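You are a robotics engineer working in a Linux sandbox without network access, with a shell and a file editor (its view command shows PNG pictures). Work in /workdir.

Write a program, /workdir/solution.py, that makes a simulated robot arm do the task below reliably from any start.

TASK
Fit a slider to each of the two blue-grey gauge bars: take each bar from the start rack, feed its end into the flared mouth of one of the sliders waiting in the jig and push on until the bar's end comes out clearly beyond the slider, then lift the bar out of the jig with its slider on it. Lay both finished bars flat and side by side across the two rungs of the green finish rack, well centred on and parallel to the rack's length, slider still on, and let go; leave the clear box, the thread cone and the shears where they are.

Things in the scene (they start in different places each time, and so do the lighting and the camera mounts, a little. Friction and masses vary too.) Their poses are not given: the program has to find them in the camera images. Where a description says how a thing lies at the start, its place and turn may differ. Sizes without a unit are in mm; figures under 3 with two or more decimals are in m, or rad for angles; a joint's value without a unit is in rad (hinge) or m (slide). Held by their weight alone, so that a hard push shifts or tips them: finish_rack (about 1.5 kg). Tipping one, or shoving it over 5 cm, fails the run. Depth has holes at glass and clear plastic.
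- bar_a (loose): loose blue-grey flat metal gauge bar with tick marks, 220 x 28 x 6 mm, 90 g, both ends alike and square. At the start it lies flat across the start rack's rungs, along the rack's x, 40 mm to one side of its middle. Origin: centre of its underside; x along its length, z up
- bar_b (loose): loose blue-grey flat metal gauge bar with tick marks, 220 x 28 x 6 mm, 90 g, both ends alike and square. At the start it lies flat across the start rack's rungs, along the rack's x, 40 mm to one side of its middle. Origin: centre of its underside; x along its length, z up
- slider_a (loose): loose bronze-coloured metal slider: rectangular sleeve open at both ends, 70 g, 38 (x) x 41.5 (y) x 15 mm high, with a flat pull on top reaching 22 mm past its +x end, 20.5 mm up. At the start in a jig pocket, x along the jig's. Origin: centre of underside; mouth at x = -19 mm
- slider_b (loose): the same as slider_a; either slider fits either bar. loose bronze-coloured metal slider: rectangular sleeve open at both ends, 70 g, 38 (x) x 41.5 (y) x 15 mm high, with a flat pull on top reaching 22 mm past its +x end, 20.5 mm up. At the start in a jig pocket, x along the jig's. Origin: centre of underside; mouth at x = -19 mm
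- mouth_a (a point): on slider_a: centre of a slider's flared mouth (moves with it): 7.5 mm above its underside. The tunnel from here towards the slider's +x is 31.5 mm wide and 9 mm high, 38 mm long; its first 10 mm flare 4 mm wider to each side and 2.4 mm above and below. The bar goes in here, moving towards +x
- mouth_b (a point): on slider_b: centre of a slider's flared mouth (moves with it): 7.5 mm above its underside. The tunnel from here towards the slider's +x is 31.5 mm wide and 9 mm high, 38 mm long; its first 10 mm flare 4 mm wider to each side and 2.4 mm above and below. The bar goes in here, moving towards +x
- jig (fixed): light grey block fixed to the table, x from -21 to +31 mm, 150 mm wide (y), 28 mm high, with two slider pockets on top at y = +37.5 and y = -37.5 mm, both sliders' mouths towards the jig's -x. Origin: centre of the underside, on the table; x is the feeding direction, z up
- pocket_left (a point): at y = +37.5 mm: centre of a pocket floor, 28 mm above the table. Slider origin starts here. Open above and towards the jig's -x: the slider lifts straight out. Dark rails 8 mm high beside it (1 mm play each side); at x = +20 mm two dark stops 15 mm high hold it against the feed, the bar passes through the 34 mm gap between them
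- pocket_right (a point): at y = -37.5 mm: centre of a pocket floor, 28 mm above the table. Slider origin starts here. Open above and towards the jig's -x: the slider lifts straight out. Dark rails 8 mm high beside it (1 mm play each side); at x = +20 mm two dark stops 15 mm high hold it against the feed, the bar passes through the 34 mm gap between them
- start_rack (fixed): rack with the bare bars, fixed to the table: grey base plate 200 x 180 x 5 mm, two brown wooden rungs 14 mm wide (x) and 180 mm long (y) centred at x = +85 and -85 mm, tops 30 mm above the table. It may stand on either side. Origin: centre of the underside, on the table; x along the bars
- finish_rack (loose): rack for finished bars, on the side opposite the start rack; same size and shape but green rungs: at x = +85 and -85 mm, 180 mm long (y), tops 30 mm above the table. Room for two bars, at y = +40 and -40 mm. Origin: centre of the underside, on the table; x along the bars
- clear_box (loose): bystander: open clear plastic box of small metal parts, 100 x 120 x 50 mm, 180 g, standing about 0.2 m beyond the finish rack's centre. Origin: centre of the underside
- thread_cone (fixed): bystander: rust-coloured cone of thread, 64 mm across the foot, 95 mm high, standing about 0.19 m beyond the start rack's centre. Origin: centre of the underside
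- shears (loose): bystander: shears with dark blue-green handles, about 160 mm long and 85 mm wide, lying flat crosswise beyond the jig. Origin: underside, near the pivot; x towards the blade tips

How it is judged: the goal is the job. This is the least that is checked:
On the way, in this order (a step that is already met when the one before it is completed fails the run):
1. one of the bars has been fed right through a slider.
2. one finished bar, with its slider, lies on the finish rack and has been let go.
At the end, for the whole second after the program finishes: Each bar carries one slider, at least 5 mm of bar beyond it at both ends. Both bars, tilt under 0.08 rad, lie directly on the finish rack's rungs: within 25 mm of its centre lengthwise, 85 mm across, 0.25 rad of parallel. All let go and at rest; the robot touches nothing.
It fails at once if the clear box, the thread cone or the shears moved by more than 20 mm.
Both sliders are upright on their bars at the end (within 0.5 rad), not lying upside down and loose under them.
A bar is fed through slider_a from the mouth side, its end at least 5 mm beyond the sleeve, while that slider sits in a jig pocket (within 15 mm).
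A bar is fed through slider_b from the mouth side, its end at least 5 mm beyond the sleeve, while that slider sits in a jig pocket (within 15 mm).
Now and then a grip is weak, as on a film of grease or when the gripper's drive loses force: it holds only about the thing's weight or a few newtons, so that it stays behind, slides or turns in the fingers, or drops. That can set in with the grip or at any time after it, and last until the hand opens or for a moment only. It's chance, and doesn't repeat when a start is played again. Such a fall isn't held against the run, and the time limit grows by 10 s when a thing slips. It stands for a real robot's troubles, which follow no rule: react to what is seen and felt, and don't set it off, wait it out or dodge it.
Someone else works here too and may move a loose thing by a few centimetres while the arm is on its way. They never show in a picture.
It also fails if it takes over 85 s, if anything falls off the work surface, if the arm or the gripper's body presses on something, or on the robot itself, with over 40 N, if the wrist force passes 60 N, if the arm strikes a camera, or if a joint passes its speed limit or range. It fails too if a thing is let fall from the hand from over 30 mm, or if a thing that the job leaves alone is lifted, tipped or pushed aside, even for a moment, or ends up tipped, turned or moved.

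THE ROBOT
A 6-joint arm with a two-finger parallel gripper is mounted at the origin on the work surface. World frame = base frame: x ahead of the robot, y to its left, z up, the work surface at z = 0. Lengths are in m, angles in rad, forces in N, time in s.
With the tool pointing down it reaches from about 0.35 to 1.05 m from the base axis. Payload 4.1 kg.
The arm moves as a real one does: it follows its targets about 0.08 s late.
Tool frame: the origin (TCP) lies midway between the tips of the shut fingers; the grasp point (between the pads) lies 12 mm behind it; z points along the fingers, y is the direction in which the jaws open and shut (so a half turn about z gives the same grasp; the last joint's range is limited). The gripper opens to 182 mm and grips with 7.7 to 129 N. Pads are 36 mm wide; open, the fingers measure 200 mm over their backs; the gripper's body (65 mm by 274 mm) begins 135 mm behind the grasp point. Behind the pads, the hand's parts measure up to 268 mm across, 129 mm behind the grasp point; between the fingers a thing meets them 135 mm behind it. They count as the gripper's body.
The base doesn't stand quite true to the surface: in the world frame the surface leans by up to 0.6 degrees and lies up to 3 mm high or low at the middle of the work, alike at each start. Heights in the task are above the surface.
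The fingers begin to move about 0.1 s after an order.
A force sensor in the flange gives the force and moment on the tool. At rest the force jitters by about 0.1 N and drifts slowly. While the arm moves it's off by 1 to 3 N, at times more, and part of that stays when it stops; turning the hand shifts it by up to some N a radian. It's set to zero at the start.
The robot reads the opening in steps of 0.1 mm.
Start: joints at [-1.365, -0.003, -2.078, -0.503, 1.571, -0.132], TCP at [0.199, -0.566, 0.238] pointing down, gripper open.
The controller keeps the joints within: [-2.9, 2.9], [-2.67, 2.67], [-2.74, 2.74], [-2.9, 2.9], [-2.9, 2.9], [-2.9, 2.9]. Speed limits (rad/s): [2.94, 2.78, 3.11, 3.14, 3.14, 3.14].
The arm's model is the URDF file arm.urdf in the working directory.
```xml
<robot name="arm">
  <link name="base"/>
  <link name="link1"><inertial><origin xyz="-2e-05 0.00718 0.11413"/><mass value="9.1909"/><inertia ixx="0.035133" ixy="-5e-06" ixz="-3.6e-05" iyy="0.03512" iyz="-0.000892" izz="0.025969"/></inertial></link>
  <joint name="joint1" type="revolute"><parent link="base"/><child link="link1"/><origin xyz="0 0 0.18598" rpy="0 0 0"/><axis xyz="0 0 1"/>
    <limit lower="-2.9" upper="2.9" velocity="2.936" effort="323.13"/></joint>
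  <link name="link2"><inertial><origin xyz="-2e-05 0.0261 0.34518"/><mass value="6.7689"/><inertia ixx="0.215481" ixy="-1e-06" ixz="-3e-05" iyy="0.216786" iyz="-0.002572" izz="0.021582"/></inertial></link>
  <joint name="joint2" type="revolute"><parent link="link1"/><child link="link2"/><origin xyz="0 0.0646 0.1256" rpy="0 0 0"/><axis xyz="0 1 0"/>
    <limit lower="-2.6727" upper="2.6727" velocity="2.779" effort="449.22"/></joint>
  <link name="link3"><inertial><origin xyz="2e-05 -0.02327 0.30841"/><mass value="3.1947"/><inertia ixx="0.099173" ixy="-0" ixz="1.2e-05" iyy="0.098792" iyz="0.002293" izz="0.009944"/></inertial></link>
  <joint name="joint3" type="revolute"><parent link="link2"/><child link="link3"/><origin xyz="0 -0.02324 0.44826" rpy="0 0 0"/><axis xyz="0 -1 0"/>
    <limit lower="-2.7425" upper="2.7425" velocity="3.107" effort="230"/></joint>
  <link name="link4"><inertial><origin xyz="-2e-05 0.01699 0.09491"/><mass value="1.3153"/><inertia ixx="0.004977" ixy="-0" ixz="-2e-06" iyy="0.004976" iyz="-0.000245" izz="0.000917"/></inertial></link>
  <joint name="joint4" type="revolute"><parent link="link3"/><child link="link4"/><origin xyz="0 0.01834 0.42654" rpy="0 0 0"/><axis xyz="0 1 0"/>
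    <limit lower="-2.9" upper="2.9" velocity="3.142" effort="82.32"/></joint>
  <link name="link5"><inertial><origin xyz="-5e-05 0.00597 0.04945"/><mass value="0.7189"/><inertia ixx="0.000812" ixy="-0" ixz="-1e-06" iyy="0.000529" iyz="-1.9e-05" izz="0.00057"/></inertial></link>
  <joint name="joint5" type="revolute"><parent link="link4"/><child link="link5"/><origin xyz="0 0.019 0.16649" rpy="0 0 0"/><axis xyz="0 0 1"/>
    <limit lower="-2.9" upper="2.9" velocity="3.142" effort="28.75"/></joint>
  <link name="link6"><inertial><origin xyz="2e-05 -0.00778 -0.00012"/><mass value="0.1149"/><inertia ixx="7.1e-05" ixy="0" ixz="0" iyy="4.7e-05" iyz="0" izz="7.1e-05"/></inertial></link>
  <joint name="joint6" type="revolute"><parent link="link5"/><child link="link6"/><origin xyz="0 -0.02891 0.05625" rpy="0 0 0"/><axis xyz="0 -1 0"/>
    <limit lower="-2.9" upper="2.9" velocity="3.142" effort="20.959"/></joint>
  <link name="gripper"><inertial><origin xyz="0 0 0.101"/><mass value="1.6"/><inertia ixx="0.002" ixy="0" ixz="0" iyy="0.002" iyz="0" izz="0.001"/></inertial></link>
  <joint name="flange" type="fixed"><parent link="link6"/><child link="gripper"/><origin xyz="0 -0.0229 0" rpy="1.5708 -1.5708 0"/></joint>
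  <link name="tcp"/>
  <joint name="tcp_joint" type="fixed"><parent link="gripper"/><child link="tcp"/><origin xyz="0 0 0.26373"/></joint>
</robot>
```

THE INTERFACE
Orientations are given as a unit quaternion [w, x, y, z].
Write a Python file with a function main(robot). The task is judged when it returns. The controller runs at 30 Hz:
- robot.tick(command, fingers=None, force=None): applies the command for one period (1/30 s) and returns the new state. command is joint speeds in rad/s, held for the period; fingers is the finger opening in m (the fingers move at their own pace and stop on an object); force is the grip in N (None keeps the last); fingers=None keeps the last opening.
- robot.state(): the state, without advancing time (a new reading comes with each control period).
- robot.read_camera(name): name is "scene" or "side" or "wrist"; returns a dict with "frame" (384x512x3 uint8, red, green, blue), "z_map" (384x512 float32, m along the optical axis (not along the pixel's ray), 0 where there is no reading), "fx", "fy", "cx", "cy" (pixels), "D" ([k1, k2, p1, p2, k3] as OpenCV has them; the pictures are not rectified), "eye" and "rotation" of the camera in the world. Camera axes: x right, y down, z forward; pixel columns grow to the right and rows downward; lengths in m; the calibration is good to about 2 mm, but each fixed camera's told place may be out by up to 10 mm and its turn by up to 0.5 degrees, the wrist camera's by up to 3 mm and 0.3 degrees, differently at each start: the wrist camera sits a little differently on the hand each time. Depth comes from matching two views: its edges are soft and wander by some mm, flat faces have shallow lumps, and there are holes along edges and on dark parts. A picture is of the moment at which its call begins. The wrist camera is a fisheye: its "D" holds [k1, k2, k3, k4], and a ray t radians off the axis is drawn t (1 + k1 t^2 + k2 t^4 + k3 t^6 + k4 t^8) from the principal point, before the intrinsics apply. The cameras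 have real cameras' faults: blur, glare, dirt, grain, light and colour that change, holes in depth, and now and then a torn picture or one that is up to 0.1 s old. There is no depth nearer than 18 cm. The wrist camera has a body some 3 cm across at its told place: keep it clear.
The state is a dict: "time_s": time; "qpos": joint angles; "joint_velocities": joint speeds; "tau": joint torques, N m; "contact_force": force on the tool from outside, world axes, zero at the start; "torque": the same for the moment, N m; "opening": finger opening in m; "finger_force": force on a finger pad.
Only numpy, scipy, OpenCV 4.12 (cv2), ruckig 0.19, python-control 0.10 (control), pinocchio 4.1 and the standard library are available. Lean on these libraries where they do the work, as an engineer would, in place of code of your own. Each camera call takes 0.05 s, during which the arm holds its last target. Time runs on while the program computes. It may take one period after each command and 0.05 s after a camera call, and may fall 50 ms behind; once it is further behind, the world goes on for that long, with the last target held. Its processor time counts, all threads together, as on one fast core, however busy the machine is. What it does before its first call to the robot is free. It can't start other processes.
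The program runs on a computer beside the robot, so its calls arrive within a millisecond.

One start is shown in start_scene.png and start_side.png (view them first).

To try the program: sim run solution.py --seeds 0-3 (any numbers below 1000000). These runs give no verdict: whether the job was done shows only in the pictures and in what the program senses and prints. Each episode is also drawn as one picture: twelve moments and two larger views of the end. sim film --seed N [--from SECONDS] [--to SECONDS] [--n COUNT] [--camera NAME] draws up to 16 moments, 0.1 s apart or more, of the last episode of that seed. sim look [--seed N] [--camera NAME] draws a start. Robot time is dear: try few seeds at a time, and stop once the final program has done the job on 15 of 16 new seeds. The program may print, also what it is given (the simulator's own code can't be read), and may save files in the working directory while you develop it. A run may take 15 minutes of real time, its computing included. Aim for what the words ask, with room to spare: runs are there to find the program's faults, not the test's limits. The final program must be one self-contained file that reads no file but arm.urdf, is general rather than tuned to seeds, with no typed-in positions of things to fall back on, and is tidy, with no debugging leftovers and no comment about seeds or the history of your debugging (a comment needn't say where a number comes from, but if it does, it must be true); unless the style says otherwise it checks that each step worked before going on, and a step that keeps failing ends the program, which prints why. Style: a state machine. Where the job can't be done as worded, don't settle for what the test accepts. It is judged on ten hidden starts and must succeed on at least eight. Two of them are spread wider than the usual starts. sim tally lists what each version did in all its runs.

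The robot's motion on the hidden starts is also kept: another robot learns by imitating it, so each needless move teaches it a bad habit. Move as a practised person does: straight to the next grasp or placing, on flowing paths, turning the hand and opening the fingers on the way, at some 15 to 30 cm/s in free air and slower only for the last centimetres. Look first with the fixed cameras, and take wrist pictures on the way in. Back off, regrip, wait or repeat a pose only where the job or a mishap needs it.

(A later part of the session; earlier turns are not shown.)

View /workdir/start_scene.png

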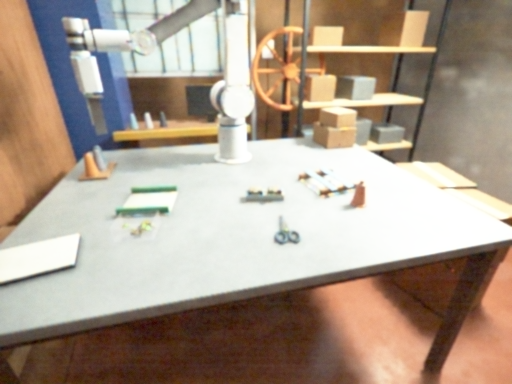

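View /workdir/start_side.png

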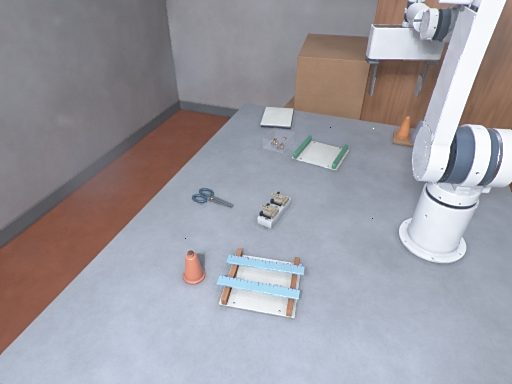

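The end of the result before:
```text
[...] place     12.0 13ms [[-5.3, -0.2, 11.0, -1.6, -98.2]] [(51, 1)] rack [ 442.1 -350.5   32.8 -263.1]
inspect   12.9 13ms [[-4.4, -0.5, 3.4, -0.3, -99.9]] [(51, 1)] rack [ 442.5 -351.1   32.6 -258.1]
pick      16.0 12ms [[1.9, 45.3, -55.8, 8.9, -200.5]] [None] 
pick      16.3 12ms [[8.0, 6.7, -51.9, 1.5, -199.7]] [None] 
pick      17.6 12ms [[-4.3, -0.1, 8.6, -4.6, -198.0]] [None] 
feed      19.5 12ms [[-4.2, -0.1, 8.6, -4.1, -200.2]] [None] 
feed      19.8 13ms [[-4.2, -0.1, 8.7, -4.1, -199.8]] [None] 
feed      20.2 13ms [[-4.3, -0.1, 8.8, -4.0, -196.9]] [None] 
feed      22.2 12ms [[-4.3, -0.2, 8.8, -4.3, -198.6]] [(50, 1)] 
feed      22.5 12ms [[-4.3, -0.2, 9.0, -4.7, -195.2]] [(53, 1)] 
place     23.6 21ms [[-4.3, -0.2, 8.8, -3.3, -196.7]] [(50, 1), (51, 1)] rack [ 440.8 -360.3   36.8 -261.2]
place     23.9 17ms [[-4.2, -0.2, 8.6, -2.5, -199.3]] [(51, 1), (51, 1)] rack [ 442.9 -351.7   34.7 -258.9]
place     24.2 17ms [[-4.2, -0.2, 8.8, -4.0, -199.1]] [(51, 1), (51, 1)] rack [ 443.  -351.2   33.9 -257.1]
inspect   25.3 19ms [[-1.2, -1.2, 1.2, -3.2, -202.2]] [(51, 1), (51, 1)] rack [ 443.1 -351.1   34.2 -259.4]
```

```bash
cd /workdir; PYTHONPATH=dev python3 - <<'E'
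from ed import Ed
e=Ed()
e.rep("BAR_OUTLINE, (0.007, 0.003))","BAR_OUTLINE, (0.007, 0.004, 0.0025))")
e.rep('''    evidence = picture.sample(picture.green, line) + evidence
    score = running_mean(np.clip(evidence, -1, 1).mean(0), -90, 90)
''','''    evidence = 2 * picture.sample(picture.green, line) + np.where(np.isnan(height), -0.5, evidence)
    score = running_mean(np.clip(evidence, -1, 1).mean(0), -90, 90)
''')
e.rep('''                self.held, self.bar, seen = Bar(hand.actInv(bar.pose), bar.slider), bar, True
''','''                # The pads centre and square the bar, so what is seen of y and yaw is the camera's own error.
                x, y, z, yaw, pitch = coords(hand.actInv(bar.pose))
                self.squint.append((y, yaw))
                y, yaw = np.median(self.squint, axis=0)
                self.held, self.bar, seen = Bar(frame(x, y, z, yaw, pitch), bar.slider), bar, True
''')
e.rep('''        self.tail_up = 0.0          # pitch''','''        self.faltered = False       # the fingers have lost force since then
        self.squint = []            # y and yaw at which held bars have been seen
        self.tail_up = 0.0          # pitch''')
e.rep('''        self.gripped = self.held.pose
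''','''        self.gripped, self.faltered = self.held.pose, False
''')
e.between('    def slipped(self):','    def well_laid','''    def slipped(self):
        """Whether the grip is not to be trusted. A shift during a loss of force that has passed is put up with."""
        if self.arm.state["finger_force"] < GRIP_FORCE / 2:
            return True
        x, _, z, _, pitch = np.abs(coords(self.gripped.actInv(self.held.pose)))
        if x < 0.004 and z < 0.003 and pitch < 0.03:
            return False
        _, _, tip, _, lean = coords(self.held.pose.inverse())
        if self.faltered and x < 0.006 and pitch < 0.1 and PAD_WIDTH / 2 * abs(np.sin(lean)) - tip > SHALLOW:
            self.gripped, self.faltered = self.held.pose, False
            return False
        return True

''')
e.rep('''        def watch():
''','''        def watch():
            self.faltered |= arm.state["finger_force"] < GRIP_FORCE / 2
''')
e.rep('''            if self.measure_hold(picture) and self.slipped():
                raise Mishap("the bar has slipped in the fingers", "restage")
''','''            self.measure_hold(picture)
            check_grip()
''')
e.rep('''        if self.feed_end() > SLIDER_LIMIT - 0.004 or not arm.reaches(self.in_lane(ENTRY), 0.03):
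            raise Mishap("this grip will not do for feeding", "restage")
''','''        check_grip()
''')
e.rep('''        """Bring the bar's end before the slider's mouth."""
        arm = self.arm

''','''        """Bring the bar's end before the slider's mouth."""
        arm = self.arm

        def check_grip():
            if self.slipped():
                raise Mishap("the bar has slipped in the fingers", "restage")
            if self.feed_end() > SLIDER_LIMIT - 0.002 or not arm.reaches(self.in_lane(ENTRY), 0.025):
                raise Mishap("this grip will not do for feeding", "restage")

''')
e.rep('''        arm.land(goal.translation[2])
        self.let_go()
        return "inspect"''','''        arm.land(goal.translation[2] - 0.0005)
        self.let_go()
        return "inspect"''')
e.rep("0.065, 0.015 ","0.065, 0.018 ")
e.save()
E
cat > dev/inject.py <<'E'
import sys;sys.path.insert(0,'/workdir/dev')
import rec,numpy as np
def make(plan):
    """plan: list of (state, bar, seconds into the state, ticks, opening)"""
    plan=list(plan);st=dict(cur=None,t=0,left=0,op=0)
    def hook(s,f,F):
        fr=sys._getframe();names=[]
        while fr:
            if fr.f_code.co_name=='run' and 'failures' in fr.f_locals:cur=(fr.f_locals['state'],s.job.finished)
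            fr=fr.f_back
        t=s.r.state()['time_s']
        if cur!=st['cur']:st['cur'],st['t']=cur,t
        if plan and plan[0][:2]==cur and t-st['t']>=plan[0][2]:
            p=plan.pop(0);st['left'],st['op']=p[3],p[4];print('   ### inject',p,round(t,2))
        if st['left']>0:st['left']-=1;return st['op'],F
        return f,F
    return lambda robot:rec.go(robot,hook)
E
mk(){ printf "import sys;sys.path.insert(0,'/workdir/dev')\nimport inject\nmain=inject.make($2)\n" > dev/$1.py; }
mk ia "[('align',0,0.9,6,.034),('place',1,0.8,6,.034)]"
mk ib "[('push',0,1.85,6,.034),('push',1,0.85,6,.034)]"
(sim run dev/ia.py --seeds 4; sim run dev/ib.py --seeds 6) | grep -v -E "held|seen \["
```

```text
seed 4: stopped at 10.78 s: the force at the wrist passed 60 N (10.78 s, 0.23 s of it while the program computed)
  peaks (forces smoothed over 0.04 s; joint_speed as a share of its limit): {'wrist_N': 67.42, 'joint_speed': 0.28}
  printed:
      0.0 s  survey
      0.3 s  pick
       grasp 0.0 0 0 0.0
      5.4 s  align
       ### inject ('align', 0, 0.9, 6, 0.034) 6.34
      6.7 s  align failed: the bar has left the fingers
      6.7 s  search
       grasp 0.0 0 0 0.0157911149639559
      8.7 s  pick
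    key 80972
seed 4 drawn, picture: /workdir/pics/film_31_4.png
1 run
seed 6: ran (41.03 s, 0.23 s of it while the program computed)
  peaks (forces smoothed over 0.04 s; joint_speed as a share of its limit): {'wrist_N': 16.67, 'joint_speed': 0.43}
  printed:
      0.0 s  survey
      0.3 s  pick
       seen None
       grasp 0.2 0 0 0.0
      5.3 s  align
      7.1 s  push
       ### inject ('push', 0, 1.85, 6, 0.034) 9.03
      9.4 s  push failed: the bar has left the fingers
      9.4 s  search
       grasp 0.1 0 0 0.0
     11.4 s  pick
     13.9 s  push
     14.5 s  place
     18.0 s  inspect
       laid [ -0.5 -40.5  -0.3   5.5   4.3] 0.054000000000000214
     18.3 s  pick
       grasp 0.15000000000000002 0 0 0.0
     22.1 s  align
     24.0 s  push
       ### inject ('push', 1, 0.85, 6, 0.034) 24.82
     25.3 s  push failed: an unexpected force of 14 N
     25.3 s  back_out
     26.7 s  restage
     30.7 s  pick
       grasp 0.15000000000000002 0 0 0.0
     32.2 s  align
     34.0 s  push
     36.2 s  place
     38.9 s  inspect
       laid [-2.9 39.3 -0.4  4.4  3. ] 0.054000000000000214
       laid [ -1.  -41.1  -0.6   9.8   4.1] 0.053000000000000214
     39.7 s  done: both bars lie on the finish rack with their sliders on
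    key 79603
seed 6 drawn, picture: /workdir/pics/film_32_6.png
1 run
```

```bash
cd /workdir; python3 dev/show.py 80972 6 99; cd dev; python3 - <<'E'
from show import *
for l in load(80972)['log'][-22:]:
    s=l[2];print(round(s['time_s'],2),l[0]*1e3,S.coords(S.KINEMATICS.hand(s['qpos']))[2:]*1e3,s['contact_force'],s['opening'])
E
```

View /workdir/pics/s.png

```text
Error:   File arm.urdf does not exist
         at line 58 in /project/urdfdom/urdf_parser/src/model.cpp
Traceback (most recent call last):
  File "<stdin>", line 1, in <module>
  File "/workdir/dev/show.py", line 4, in <module>
    import solution as S
  File "/workdir/solution.py", line 1114, in <module>
    KINEMATICS = Kinematics()
  File "/workdir/solution.py", line 387, in __init__
    self.model = pin.buildModelFromUrdf("arm.urdf")
                 ~~~~~~~~~~~~~~~~~~~~~~^^^^^^^^^^^^
ValueError: The file arm.urdf does not contain a valid URDF model.
```

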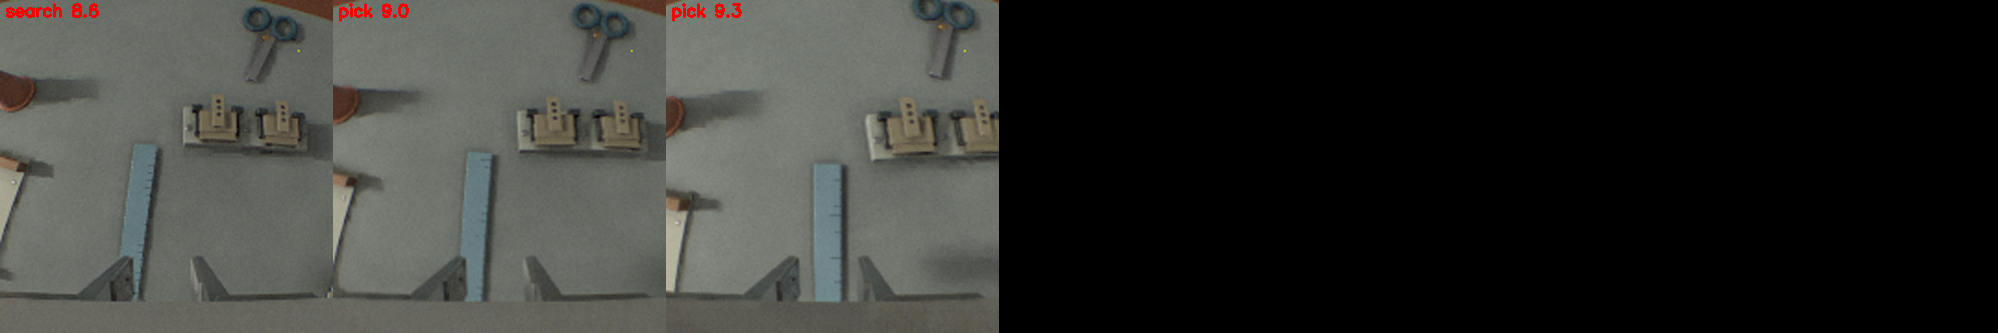

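```bash
cd /workdir; wc -l solution.py; PYTHONPATH=dev python3 - <<'E'
from show import *
for l in load(80972)['log'][-22:]:
    s=l[2];print(round(s['time_s'],2),l[0]*1e3,S.coords(S.KINEMATICS.hand(s['qpos']))[2:]*1e3,s['contact_force'],s['opening'])
E
```

```text
1118 solution.py
Traceback (most recent call last):
  File "<stdin>", line 1, in <module>
  File "/workdir/dev/show.py", line 2, in <module>
    from common import *
  File "/workdir/dev/common.py", line 1, in <module>
    import pickle,glob,cv2,numpy as np, pinocchio as pin
ModuleNotFoundError: No module named 'cv2'
```

```bash
cd /workdir; echo $PYTHONPATH; grep -n "^class \|^def " solution.py; python3 - <<'E'
import sys;sys.path.insert(0,'dev')
from show import *
for l in load(80972)['log'][-22:]:
    s=l[2];print(round(s['time_s'],2),l[0]*1e3,S.coords(S.KINEMATICS.hand(s['qpos']))[2:]*1e3,s['contact_force'],s['opening'])
E
```

```text
42:class Mishap(Exception):
50:def frame(x=0.0, y=0.0, z=0.0, yaw=0.0, pitch=0.0):
54:def coords(pose):
60:def to_world(pose, points):
64:def to_local(pose, points):
68:def apart(a, b):
73:def wrap(angle, period=2 * np.pi):
77:def grid(xs, ys, z=0.0):
82:def ramp(value, low, high):
88:def fit_plane(points, start, bands):
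99:class Camera:
121:class Picture:
168:def match(top_view, xs, ys, shape, yaws):
187:def find_strip(points, width, yaws):
201:def fit_outline(picture, image, pose, outline, reaches, turn=True):
242:class Bar:
248:def running_mean(values, first, last):
256:def with_slider(picture, pose):
273:def fit_bar(picture, strip, yaw):
298:def find_bars(picture, heading):
314:def find_finish_rack(picture, guess):
338:def find_sliders(picture, guess, pockets, turn):
358:def find_layout(picture, known):
382:class Kinematics:
410:class Servo:
451:class Arm:
581:def finger_room(lean):
587:class Grasp:
592:class Job:
1117:def main(robot):
10.06 [540.0758  30.1392   6.2622  35.8967   5.1923] [10.3716 35.6855  4.4179] [ 2.8237 -0.994  -1.0236] 0.04602
10.09 [540.0758  30.1392   5.9902  35.8967   5.1923] [ 7.6488 35.673   5.2797] [ 2.6185 -1.2318 -1.3528] 0.04602
10.12 [540.0758  30.1392   6.2568  35.8967   5.1923] [ 5.8172 35.6642  6.2634] [ 3.7869 -0.8093 -0.1386] 0.04602
10.16 [540.0758  30.1392   6.8027  35.8967   5.1923] [ 4.9224 35.6814  7.9947] [ 1.2059 -0.6571 -2.7725] 0.04602
10.19 [540.0758  30.1392   7.3688  35.8967   5.1923] [ 5.1566 35.7008  7.7975] [ 1.366  -0.5227 -1.434 ] 0.04602
10.22 [540.0758  30.1392   7.6957  35.8967   5.1923] [ 6.1929 35.6856  5.871 ] [ 3.6776 -0.1684  0.3582] 0.04602
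10.26 [540.0758  30.1392   7.5638  35.8967   5.1923] [ 7.4129 35.7163  3.618 ] [ 2.5353 -0.6664  0.525 ] 0.04602
10.29 [540.0758  30.1392   7.0751  35.8967   5.1923] [ 8.0861 35.6936  2.3469] [ 2.5486 -0.87    2.0926] 0.04602
10.32 [540.0758  30.1392   6.4775  35.8967   5.1923] [ 7.9899 35.7198  2.5754] [ 1.8868 -1.3091 -0.5335] 0.04602
10.36 [540.0758  30.1392   5.8775  35.8967   5.1923] [ 7.8239 35.7115  2.8505] [ 2.7237 -1.1304 -0.3913] 0.04602
10.39 [540.0758  30.1392   5.2775  35.8967   5.1923] [ 7.323  35.7131  3.7773] [ 3.4283 -1.1748  0.6815] 0.04602
10.43 [540.0758  30.1392   4.6775  35.8967   5.1923] [ 6.4495 35.6795  5.39  ] [ 2.7454 -0.6413 -0.3335] 0.04602
10.46 [540.0758  30.1392   4.0775  35.8967   5.1923] [ 5.6568 35.7027  5.856 ] [ 2.5088 -0.6784  0.073 ] 0.04602
10.49 [540.0758  30.1392   3.4775  35.8967   5.1923] [ 4.9832 35.6966  5.2582] [ 2.7388 -1.2198  0.4459] 0.04602
10.53 [540.0758  30.1392   2.8775  35.8967   5.1923] [ 4.2086 35.6995  4.8699] [ 2.7527 -0.605  -0.1003] 0.04602
10.56 [540.0758  30.1392   2.2775  35.8967   5.1923] [ 3.3656 35.6596  4.9263] [ 3.7337 -0.8976 -0.5639] 0.04602
10.59 [540.0758  30.1392   1.6775  35.8967   5.1923] [ 2.5565 35.7063  5.1797] [ 2.5863 -0.8044 -0.0726] 0.04602
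10.62 [540.0758  30.1392   1.0775  35.8967   5.1923] [ 1.8481 35.6751  5.3652] [ 2.8947 -1.0146 -0.0904] 0.04602
10.66 [540.0758  30.1392   0.4775  35.8967   5.1923] [ 1.2453 35.7053  5.387 ] [ 3.0104 -0.7809 -0.0306] 0.04602
10.69 [540.0758  30.1392  -0.1225  35.8967   5.1923] [ 0.7356 35.6918  5.2417] [ 2.6899 -0.9553  0.1057] 0.04602
10.72 [540.0758  30.1392  -0.7225  35.8967   5.1923] [ 0.2706 35.6861  5.0445] [ 2.3262 -0.9951 -0.2192] 0.04602
10.76 [540.0758  30.1392  -1.3225  35.8967   5.1923] [ 0.0395 35.7238  4.3079] [-37.9119   2.2933  59.5188] 0.04602
```

```bash
cd /workdir; python3 - <<'E'
import sys;sys.path.insert(0,'dev')
from ed import Ed
e=Ed()
e.rep('''FAST, GENTLE, FEED, CREEP = 0.28, 0.13, 0.065, 0.018   # m/s
''','''FAST, GENTLE, FEED = 0.28, 0.13, 0.065      # m/s
LAY, FEEL = 0.018, 0.004                    # m/s at which a held bar, and the bare fingertips, may touch down
''')
e.rep('''        self.plan.current_velocity = self.plan.current_acceleration = np.zeros(5)
''','''        self.plan.current_velocity = self.plan.current_acceleration = self.plan.target_velocity = np.zeros(5)
''')
e.rep('''        velocity = np.array(self.plan.current_velocity)
''','''        velocity = np.array(self.plan.current_velocity)
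        self.plan.synchronization, self.plan.target_velocity = Synchronization.No, np.zeros(5)
''')
e.rep('''    def vertically(self, z, speed=GENTLE):
''','''    def vertically(self, z, speed=GENTLE, passing=0.0):
        """Aim at a height, to stop there or to pass it at a given velocity."""
''')
e.rep('''        self.plan.target_position, self.plan.max_velocity = target, limits
''','''        self.plan.target_position, self.plan.max_velocity = target, limits
        self.plan.target_velocity = [0, 0, passing, 0, 0]
''')
e.between('    def land(self','    def step(self','''    def land(self, z, stretch=0.004, creep=LAY):
        """Go down to a height, creeping over the last stretch, and stop there or on touching."""
        calm = self.force[2]
        if self.position[2] > z + stretch + 0.002:
            self.vertically(z + stretch, passing=-creep)
            self.run(until=lambda: self.position[2] <= z + stretch)
        self.watch = None
        self.vertically(z, creep * 1.05)
        self.run(until=lambda: self.force[2] > calm + 6.0)
        if self.force[2] > calm + 6.0:
            self.freeze()
            self.vertically(self.position[2] + 0.0007, LAY)

''')
e.rep("arm.land(goal.translation[2] - 0.005, slowly=0.011)","arm.land(goal.translation[2], 0.007, FEEL)\n            arm.wait(0.2)")
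e.between("        touch = raised > 0 and","    def cruise_height",'''        nearer = 0.004 if raised > max(0.0, depth - 0.008) else 0.0     # when every millimetre of grip counts
        return Grasp(frame(along, aside, raised - nearer) * hand, touch=raised > 0)

''')
e.between("        x, y, _ = to_local(self.lane(0), np.vstack","    def free_slot",'''        for rack, berth in ((self.start, 0.045), (self.finish, 0.07)):      # the finish rack may yet be moved
            x, y, _ = to_local(self.lane(0), to_world(rack, rungs)).T
            if np.any((x < 0) & (x > -0.2) & (np.abs(y) < berth)):
                return True
        return False

''')
e.save()
E
sim run dev/ia.py --seeds 4 | grep -v -E "seen \["; python3 dev/show.py 80972
```

View /workdir/pics/p.png

```text
seed 4: ran (39.78 s, 0.2 s of it while the program computed)
  peaks (forces smoothed over 0.04 s; joint_speed as a share of its limit): {'wrist_N': 21.3, 'joint_speed': 0.28}
  printed:
      0.0 s  survey
      0.2 s  pick
       grasp 0.0 0 0 0.0
       held [-5.4  0.6 13.3 -0.8 -3.5] None
       held [-5.3  0.5 13.6 -0.3 -0.1] None
      5.4 s  align
       ### inject ('align', 0, 0.9, 6, 0.034) 6.32
      6.7 s  align failed: the bar has left the fingers
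      6.7 s  search
       grasp 0.0 0 0 0.016265898492032686
      8.6 s  pick
       held [-4.6  0.6  0.1  0.2  0.8] None
       held [-4.7  0.5 -0.1  0.4 -0.8] None
     12.5 s  align
       held [-4.6  0.6 -0.   0.6  0.1] None
       held [-4.9  0.6 -0.2  0.7 -2.5] None
       held [-4.8  0.6 -0.1  0.7 -1.8] None
     14.3 s  push
       held [-4.6  0.6 -0.1  0.9 -1.5] 0.05100000000000021
       held [-4.6  0.6 -0.   1.   1.4] 0.05200000000000021
     16.5 s  place
       held [-4.7  0.5 -0.1  1.2  0.1] 0.05100000000000021
       held [-4.6  0.5 -0.1  1.4  0.4] 0.05000000000000021
     19.1 s  inspect
       laid [ -1.6 -40.3   0.1  -1.3   6.8] 0.05000000000000021
     19.4 s  pick
       grasp 0.0 0 0 0.0
       held [-5.   0.5 13.6  1.2  3.3] None
       held [-5.1  0.5 13.4  1.1  0.8] None
     24.0 s  align
       held [-4.9  0.5 13.5  1.   1.1] None
       held [-5.2  0.5 13.4  1.  -0. ] None
       held [-4.9  0.5 13.5  0.9  0.4] None
     26.4 s  push
       held [-4.9  0.5 13.6  0.9  2. ] 0.05100000000000021
       held [-4.9  0.5 13.5  0.8  2.7] 0.05200000000000021
     28.6 s  place
       ### inject ('place', 1, 0.8, 6, 0.034) 29.45
     29.9 s  place failed: the bar has left the fingers
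     29.9 s  search
       grasp 0.0 0 0 0.017939478328401235
     31.6 s  pick
       held [-3.3  0.5 -2.8  0.8 -1.3] 0.04700000000000021
       held [-3.1  0.5 -2.8  0.8  1.1] 0.04800000000000021
     35.1 s  place
       held [-3.   0.5 -2.5  0.7  4.5] 0.04900000000000021
       held [-3.   0.5 -2.6  0.7  4.4] 0.04900000000000021
       held [-3.   0.5 -2.7  0.6  3.2] 0.04800000000000021
     37.7 s  inspect
       laid [-1.4 39.6 -0.5 -1.6  7.4] 0.04800000000000021
       laid [ -1.8 -39.8  -0.8  16.5   2.5] 0.05100000000000021
     38.5 s  done: both bars lie on the finish rack with their sliders on
    key 80972
seed 4 drawn, picture: /workdir/pics/film_33_4.png
1 run
```

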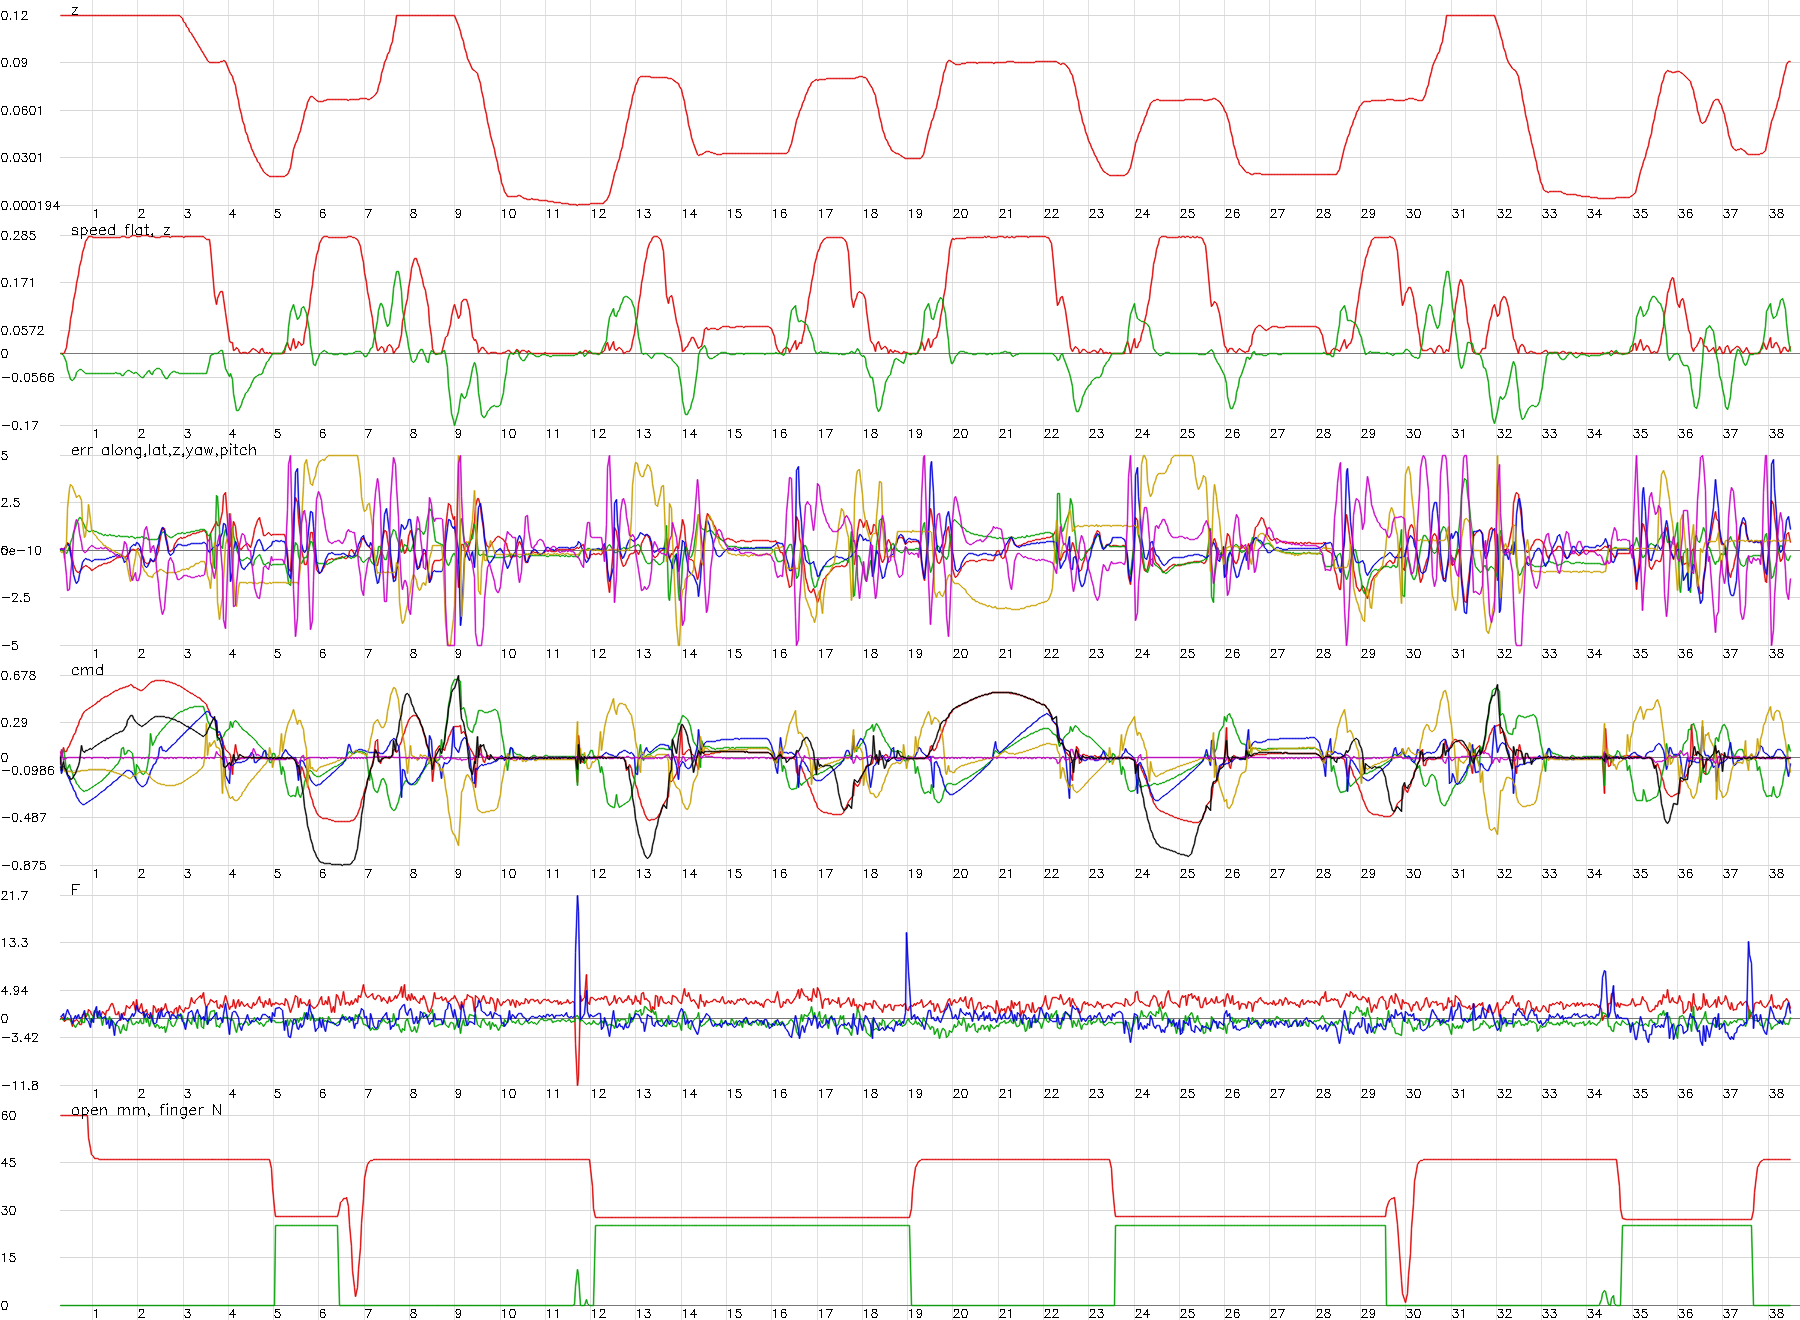

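```bash
cd /workdir; python3 dev/show.py 80972 17 29.4; python3 - <<'E'
import sys;sys.path.insert(0,'dev')
from show import *
p=None
for l in load(80972)['log']:
    s=l[2]
    if 22.1<s['time_s']<23.5:print(round(s['time_s'],2),(l[0]-p)*3e4,l[0][2])
    p=l[0]
E
```

View /workdir/pics/p.png

```text
22.13 [ 24.4566 252.4384   0.       0.       0.    ] 0.08999999999999996
22.17 [ 22.7709 235.0385   0.       0.       0.    ] 0.08999999999999996
22.2 [ 20.6794 213.4502   0.       0.       0.    ] 0.08999999999999996
22.28 [ 19.1674 190.1632   0.       2.7778  -1.8519] 0.08999999999999996
22.32 [ 19.9571 166.588    0.      19.1868 -12.4017] 0.08999999999999996
22.35 [ 17.9143 143.3363  -1.2963  39.0835 -22.3992] 0.08995679012345674
22.38 [ 13.8239 120.3184  -9.0741  43.7749 -21.6624] 0.08965432098765427
22.42 [ 11.0959  97.145  -24.6296  31.8022 -10.6123] 0.08883333333333329
22.45 [  8.448   73.9624 -47.9592  10.1103  -1.2085] 0.08723469387755098
22.48 [  5.868   51.3743 -76.7588   0.4956   0.    ] 0.08467606823250556
22.57 [   4.4945   32.1116 -101.5256   -2.7778    1.8519] 0.0812918824594309
22.6 [   5.3509   16.8685 -118.5626  -14.2039   12.7114] 0.07733979545178835
22.63 [   3.7543    6.8121 -127.8219  -14.8463   25.0978] 0.07307906646883713
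22.67 [   0.6468    1.7088 -129.3058   -3.4686   27.1415] 0.06876887351500972
22.7 [   0.1342    0.5415 -124.8426   -0.0013   18.1158] 0.06460745333404881
22.73 [   0.812     3.2772 -119.5063    0.        4.6473] 0.06062390922874831
22.77 [   1.2836    5.1809 -114.17      0.        0.0922] 0.056818241199108194
22.8 [   0.7322    2.9553 -108.8338    0.       -0.    ] 0.05319044924512848
22.83 [   0.0581    0.2346 -103.4975    0.        0.    ] 0.04974053336680916
22.87 [  0.       0.     -98.1612   0.      -0.    ] 0.04646849356415024
22.9 [  0.       0.     -92.8249   0.       0.    ] 0.04337432983715172
22.93 [  0.       0.     -87.4886   0.      -0.    ] 0.040458042185813586
22.97 [  0.       0.     -82.1523   0.      -0.    ] 0.03771963061013586
23.0 [  0.       0.     -76.8161   0.       0.    ] 0.03515909511011853
23.03 [  0.       0.     -71.4798   0.      -0.    ] 0.032776435685761586
23.07 [  0.       0.     -66.1435   0.       0.    ] 0.030571652337065047
23.1 [  0.       0.     -60.8072   0.      -0.    ] 0.028544745064028897
23.13 [  0.       0.     -55.4709  -0.       0.    ] 0.026695713866653148
23.17 [  0.       0.     -50.1347   0.      -0.    ] 0.025024558744937808
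23.2 [  0.       0.     -44.7984   0.       0.    ] 0.023531279698882843
23.23 [  0.       0.     -39.4621   0.      -0.    ] 0.022215876728488293
23.27 [  0.       0.     -34.1258   0.       0.    ] 0.02107834983375413
23.3 [  0.       0.     -28.7895   0.      -0.    ] 0.020118699014680365
23.33 [  0.       0.     -23.4532   0.       0.    ] 0.019336924271266993
23.37 [  0.      0.    -18.117   0.     -0.   ] 0.01873302560351403
23.4 [  0.       0.     -12.7807   0.       0.    ] 0.018307003011421456
23.43 [ 0.      0.     -7.4444  0.     -0.    ] 0.018058856494989284
23.47 [ 0.      0.     -2.2247  0.     -0.    ] 0.017984700979339248
```

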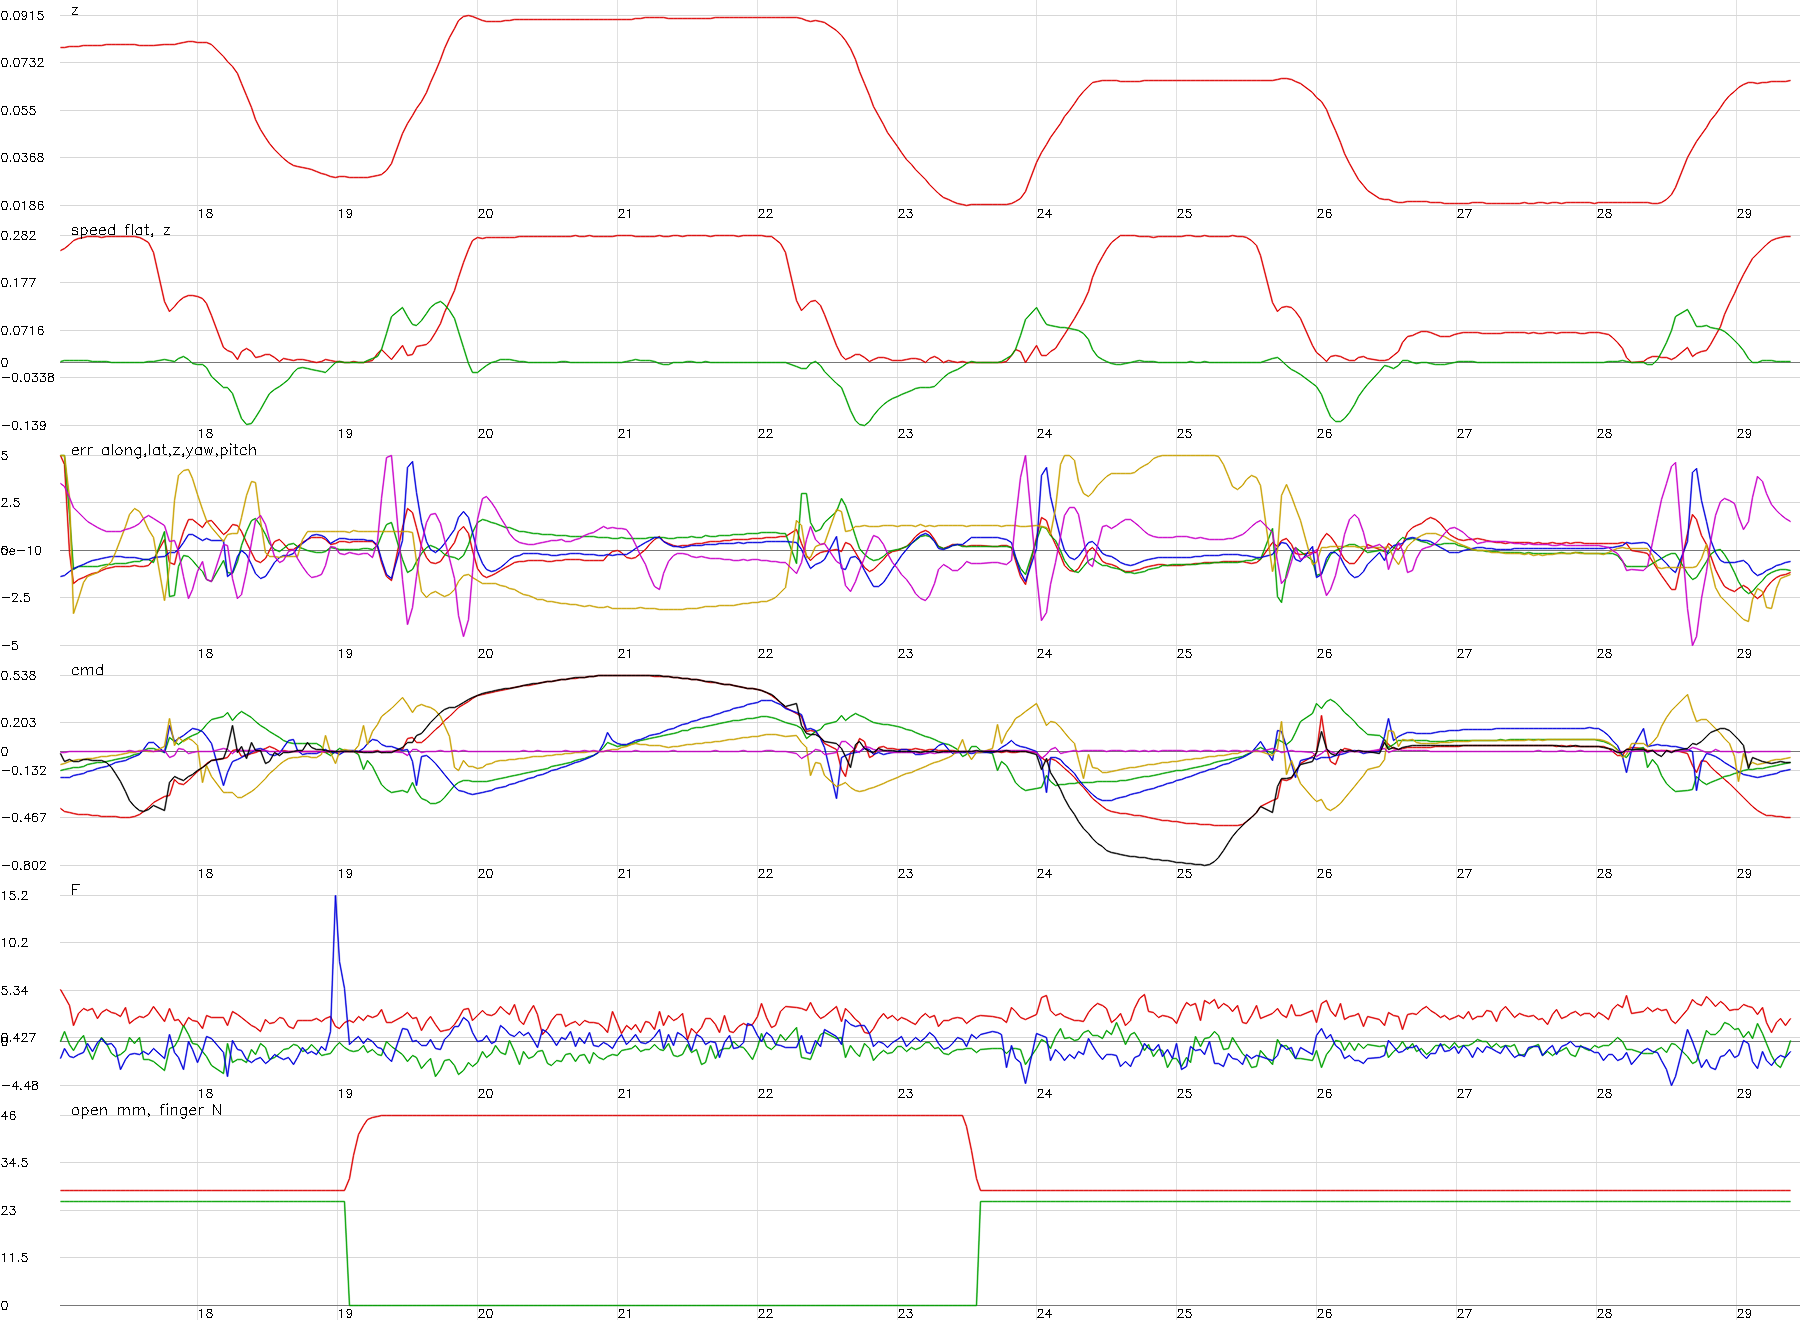

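```bash
cd /workdir; cat > dev/fz.py <<'E'
import numpy as np
from ruckig import *
rng=np.random.default_rng(0)
for shrink in(1,.999,.99):
  slow=over=err=0;worst=0
  for k in range(6000):
    v,a,j=[(.13,.9,7),(.28,.7,4)][k%2];D=rng.uniform(.04,.08 if k%2==0 else .3)
    o=Ruckig(1,1/30);i=InputParameter(1);O=OutputParameter(1);i.max_velocity=[v];i.max_acceleration=[a];i.max_jerk=[j];i.target_position=[D];i.synchronization=Synchronization.No
    o.update(i,O);T=O.trajectory.duration;O.pass_to_input(i);n=rng.integers(1,int(T*30)-1)
    for _ in range(n):o.update(i,O);O.pass_to_input(i)
    d=rng.choice([0,1])*rng.normal(0,3e-4);i.target_position=[D+d];i.current_velocity=[i.current_velocity[0]*shrink];i.current_acceleration=[i.current_acceleration[0]*shrink]
    tr=Trajectory(1)
    try:o.calculate(i,tr)
    except Exception as e:err+=1;continue
    slow+=tr.duration>T-(n+1)/30+.2 and d>=0;ov=tr.position_extrema[0].max-max(D,D+d);over+=ov>5e-4;worst=max(worst,ov)
  print(shrink,slow,over,err,worst)
E
python3 dev/fz.py
```

```text
1 84 0 0 3.3306690738754696e-16
0.999 0 0 0 2.7755575615628914e-17
0.99 0 0 0 4.163336342344337e-17
```

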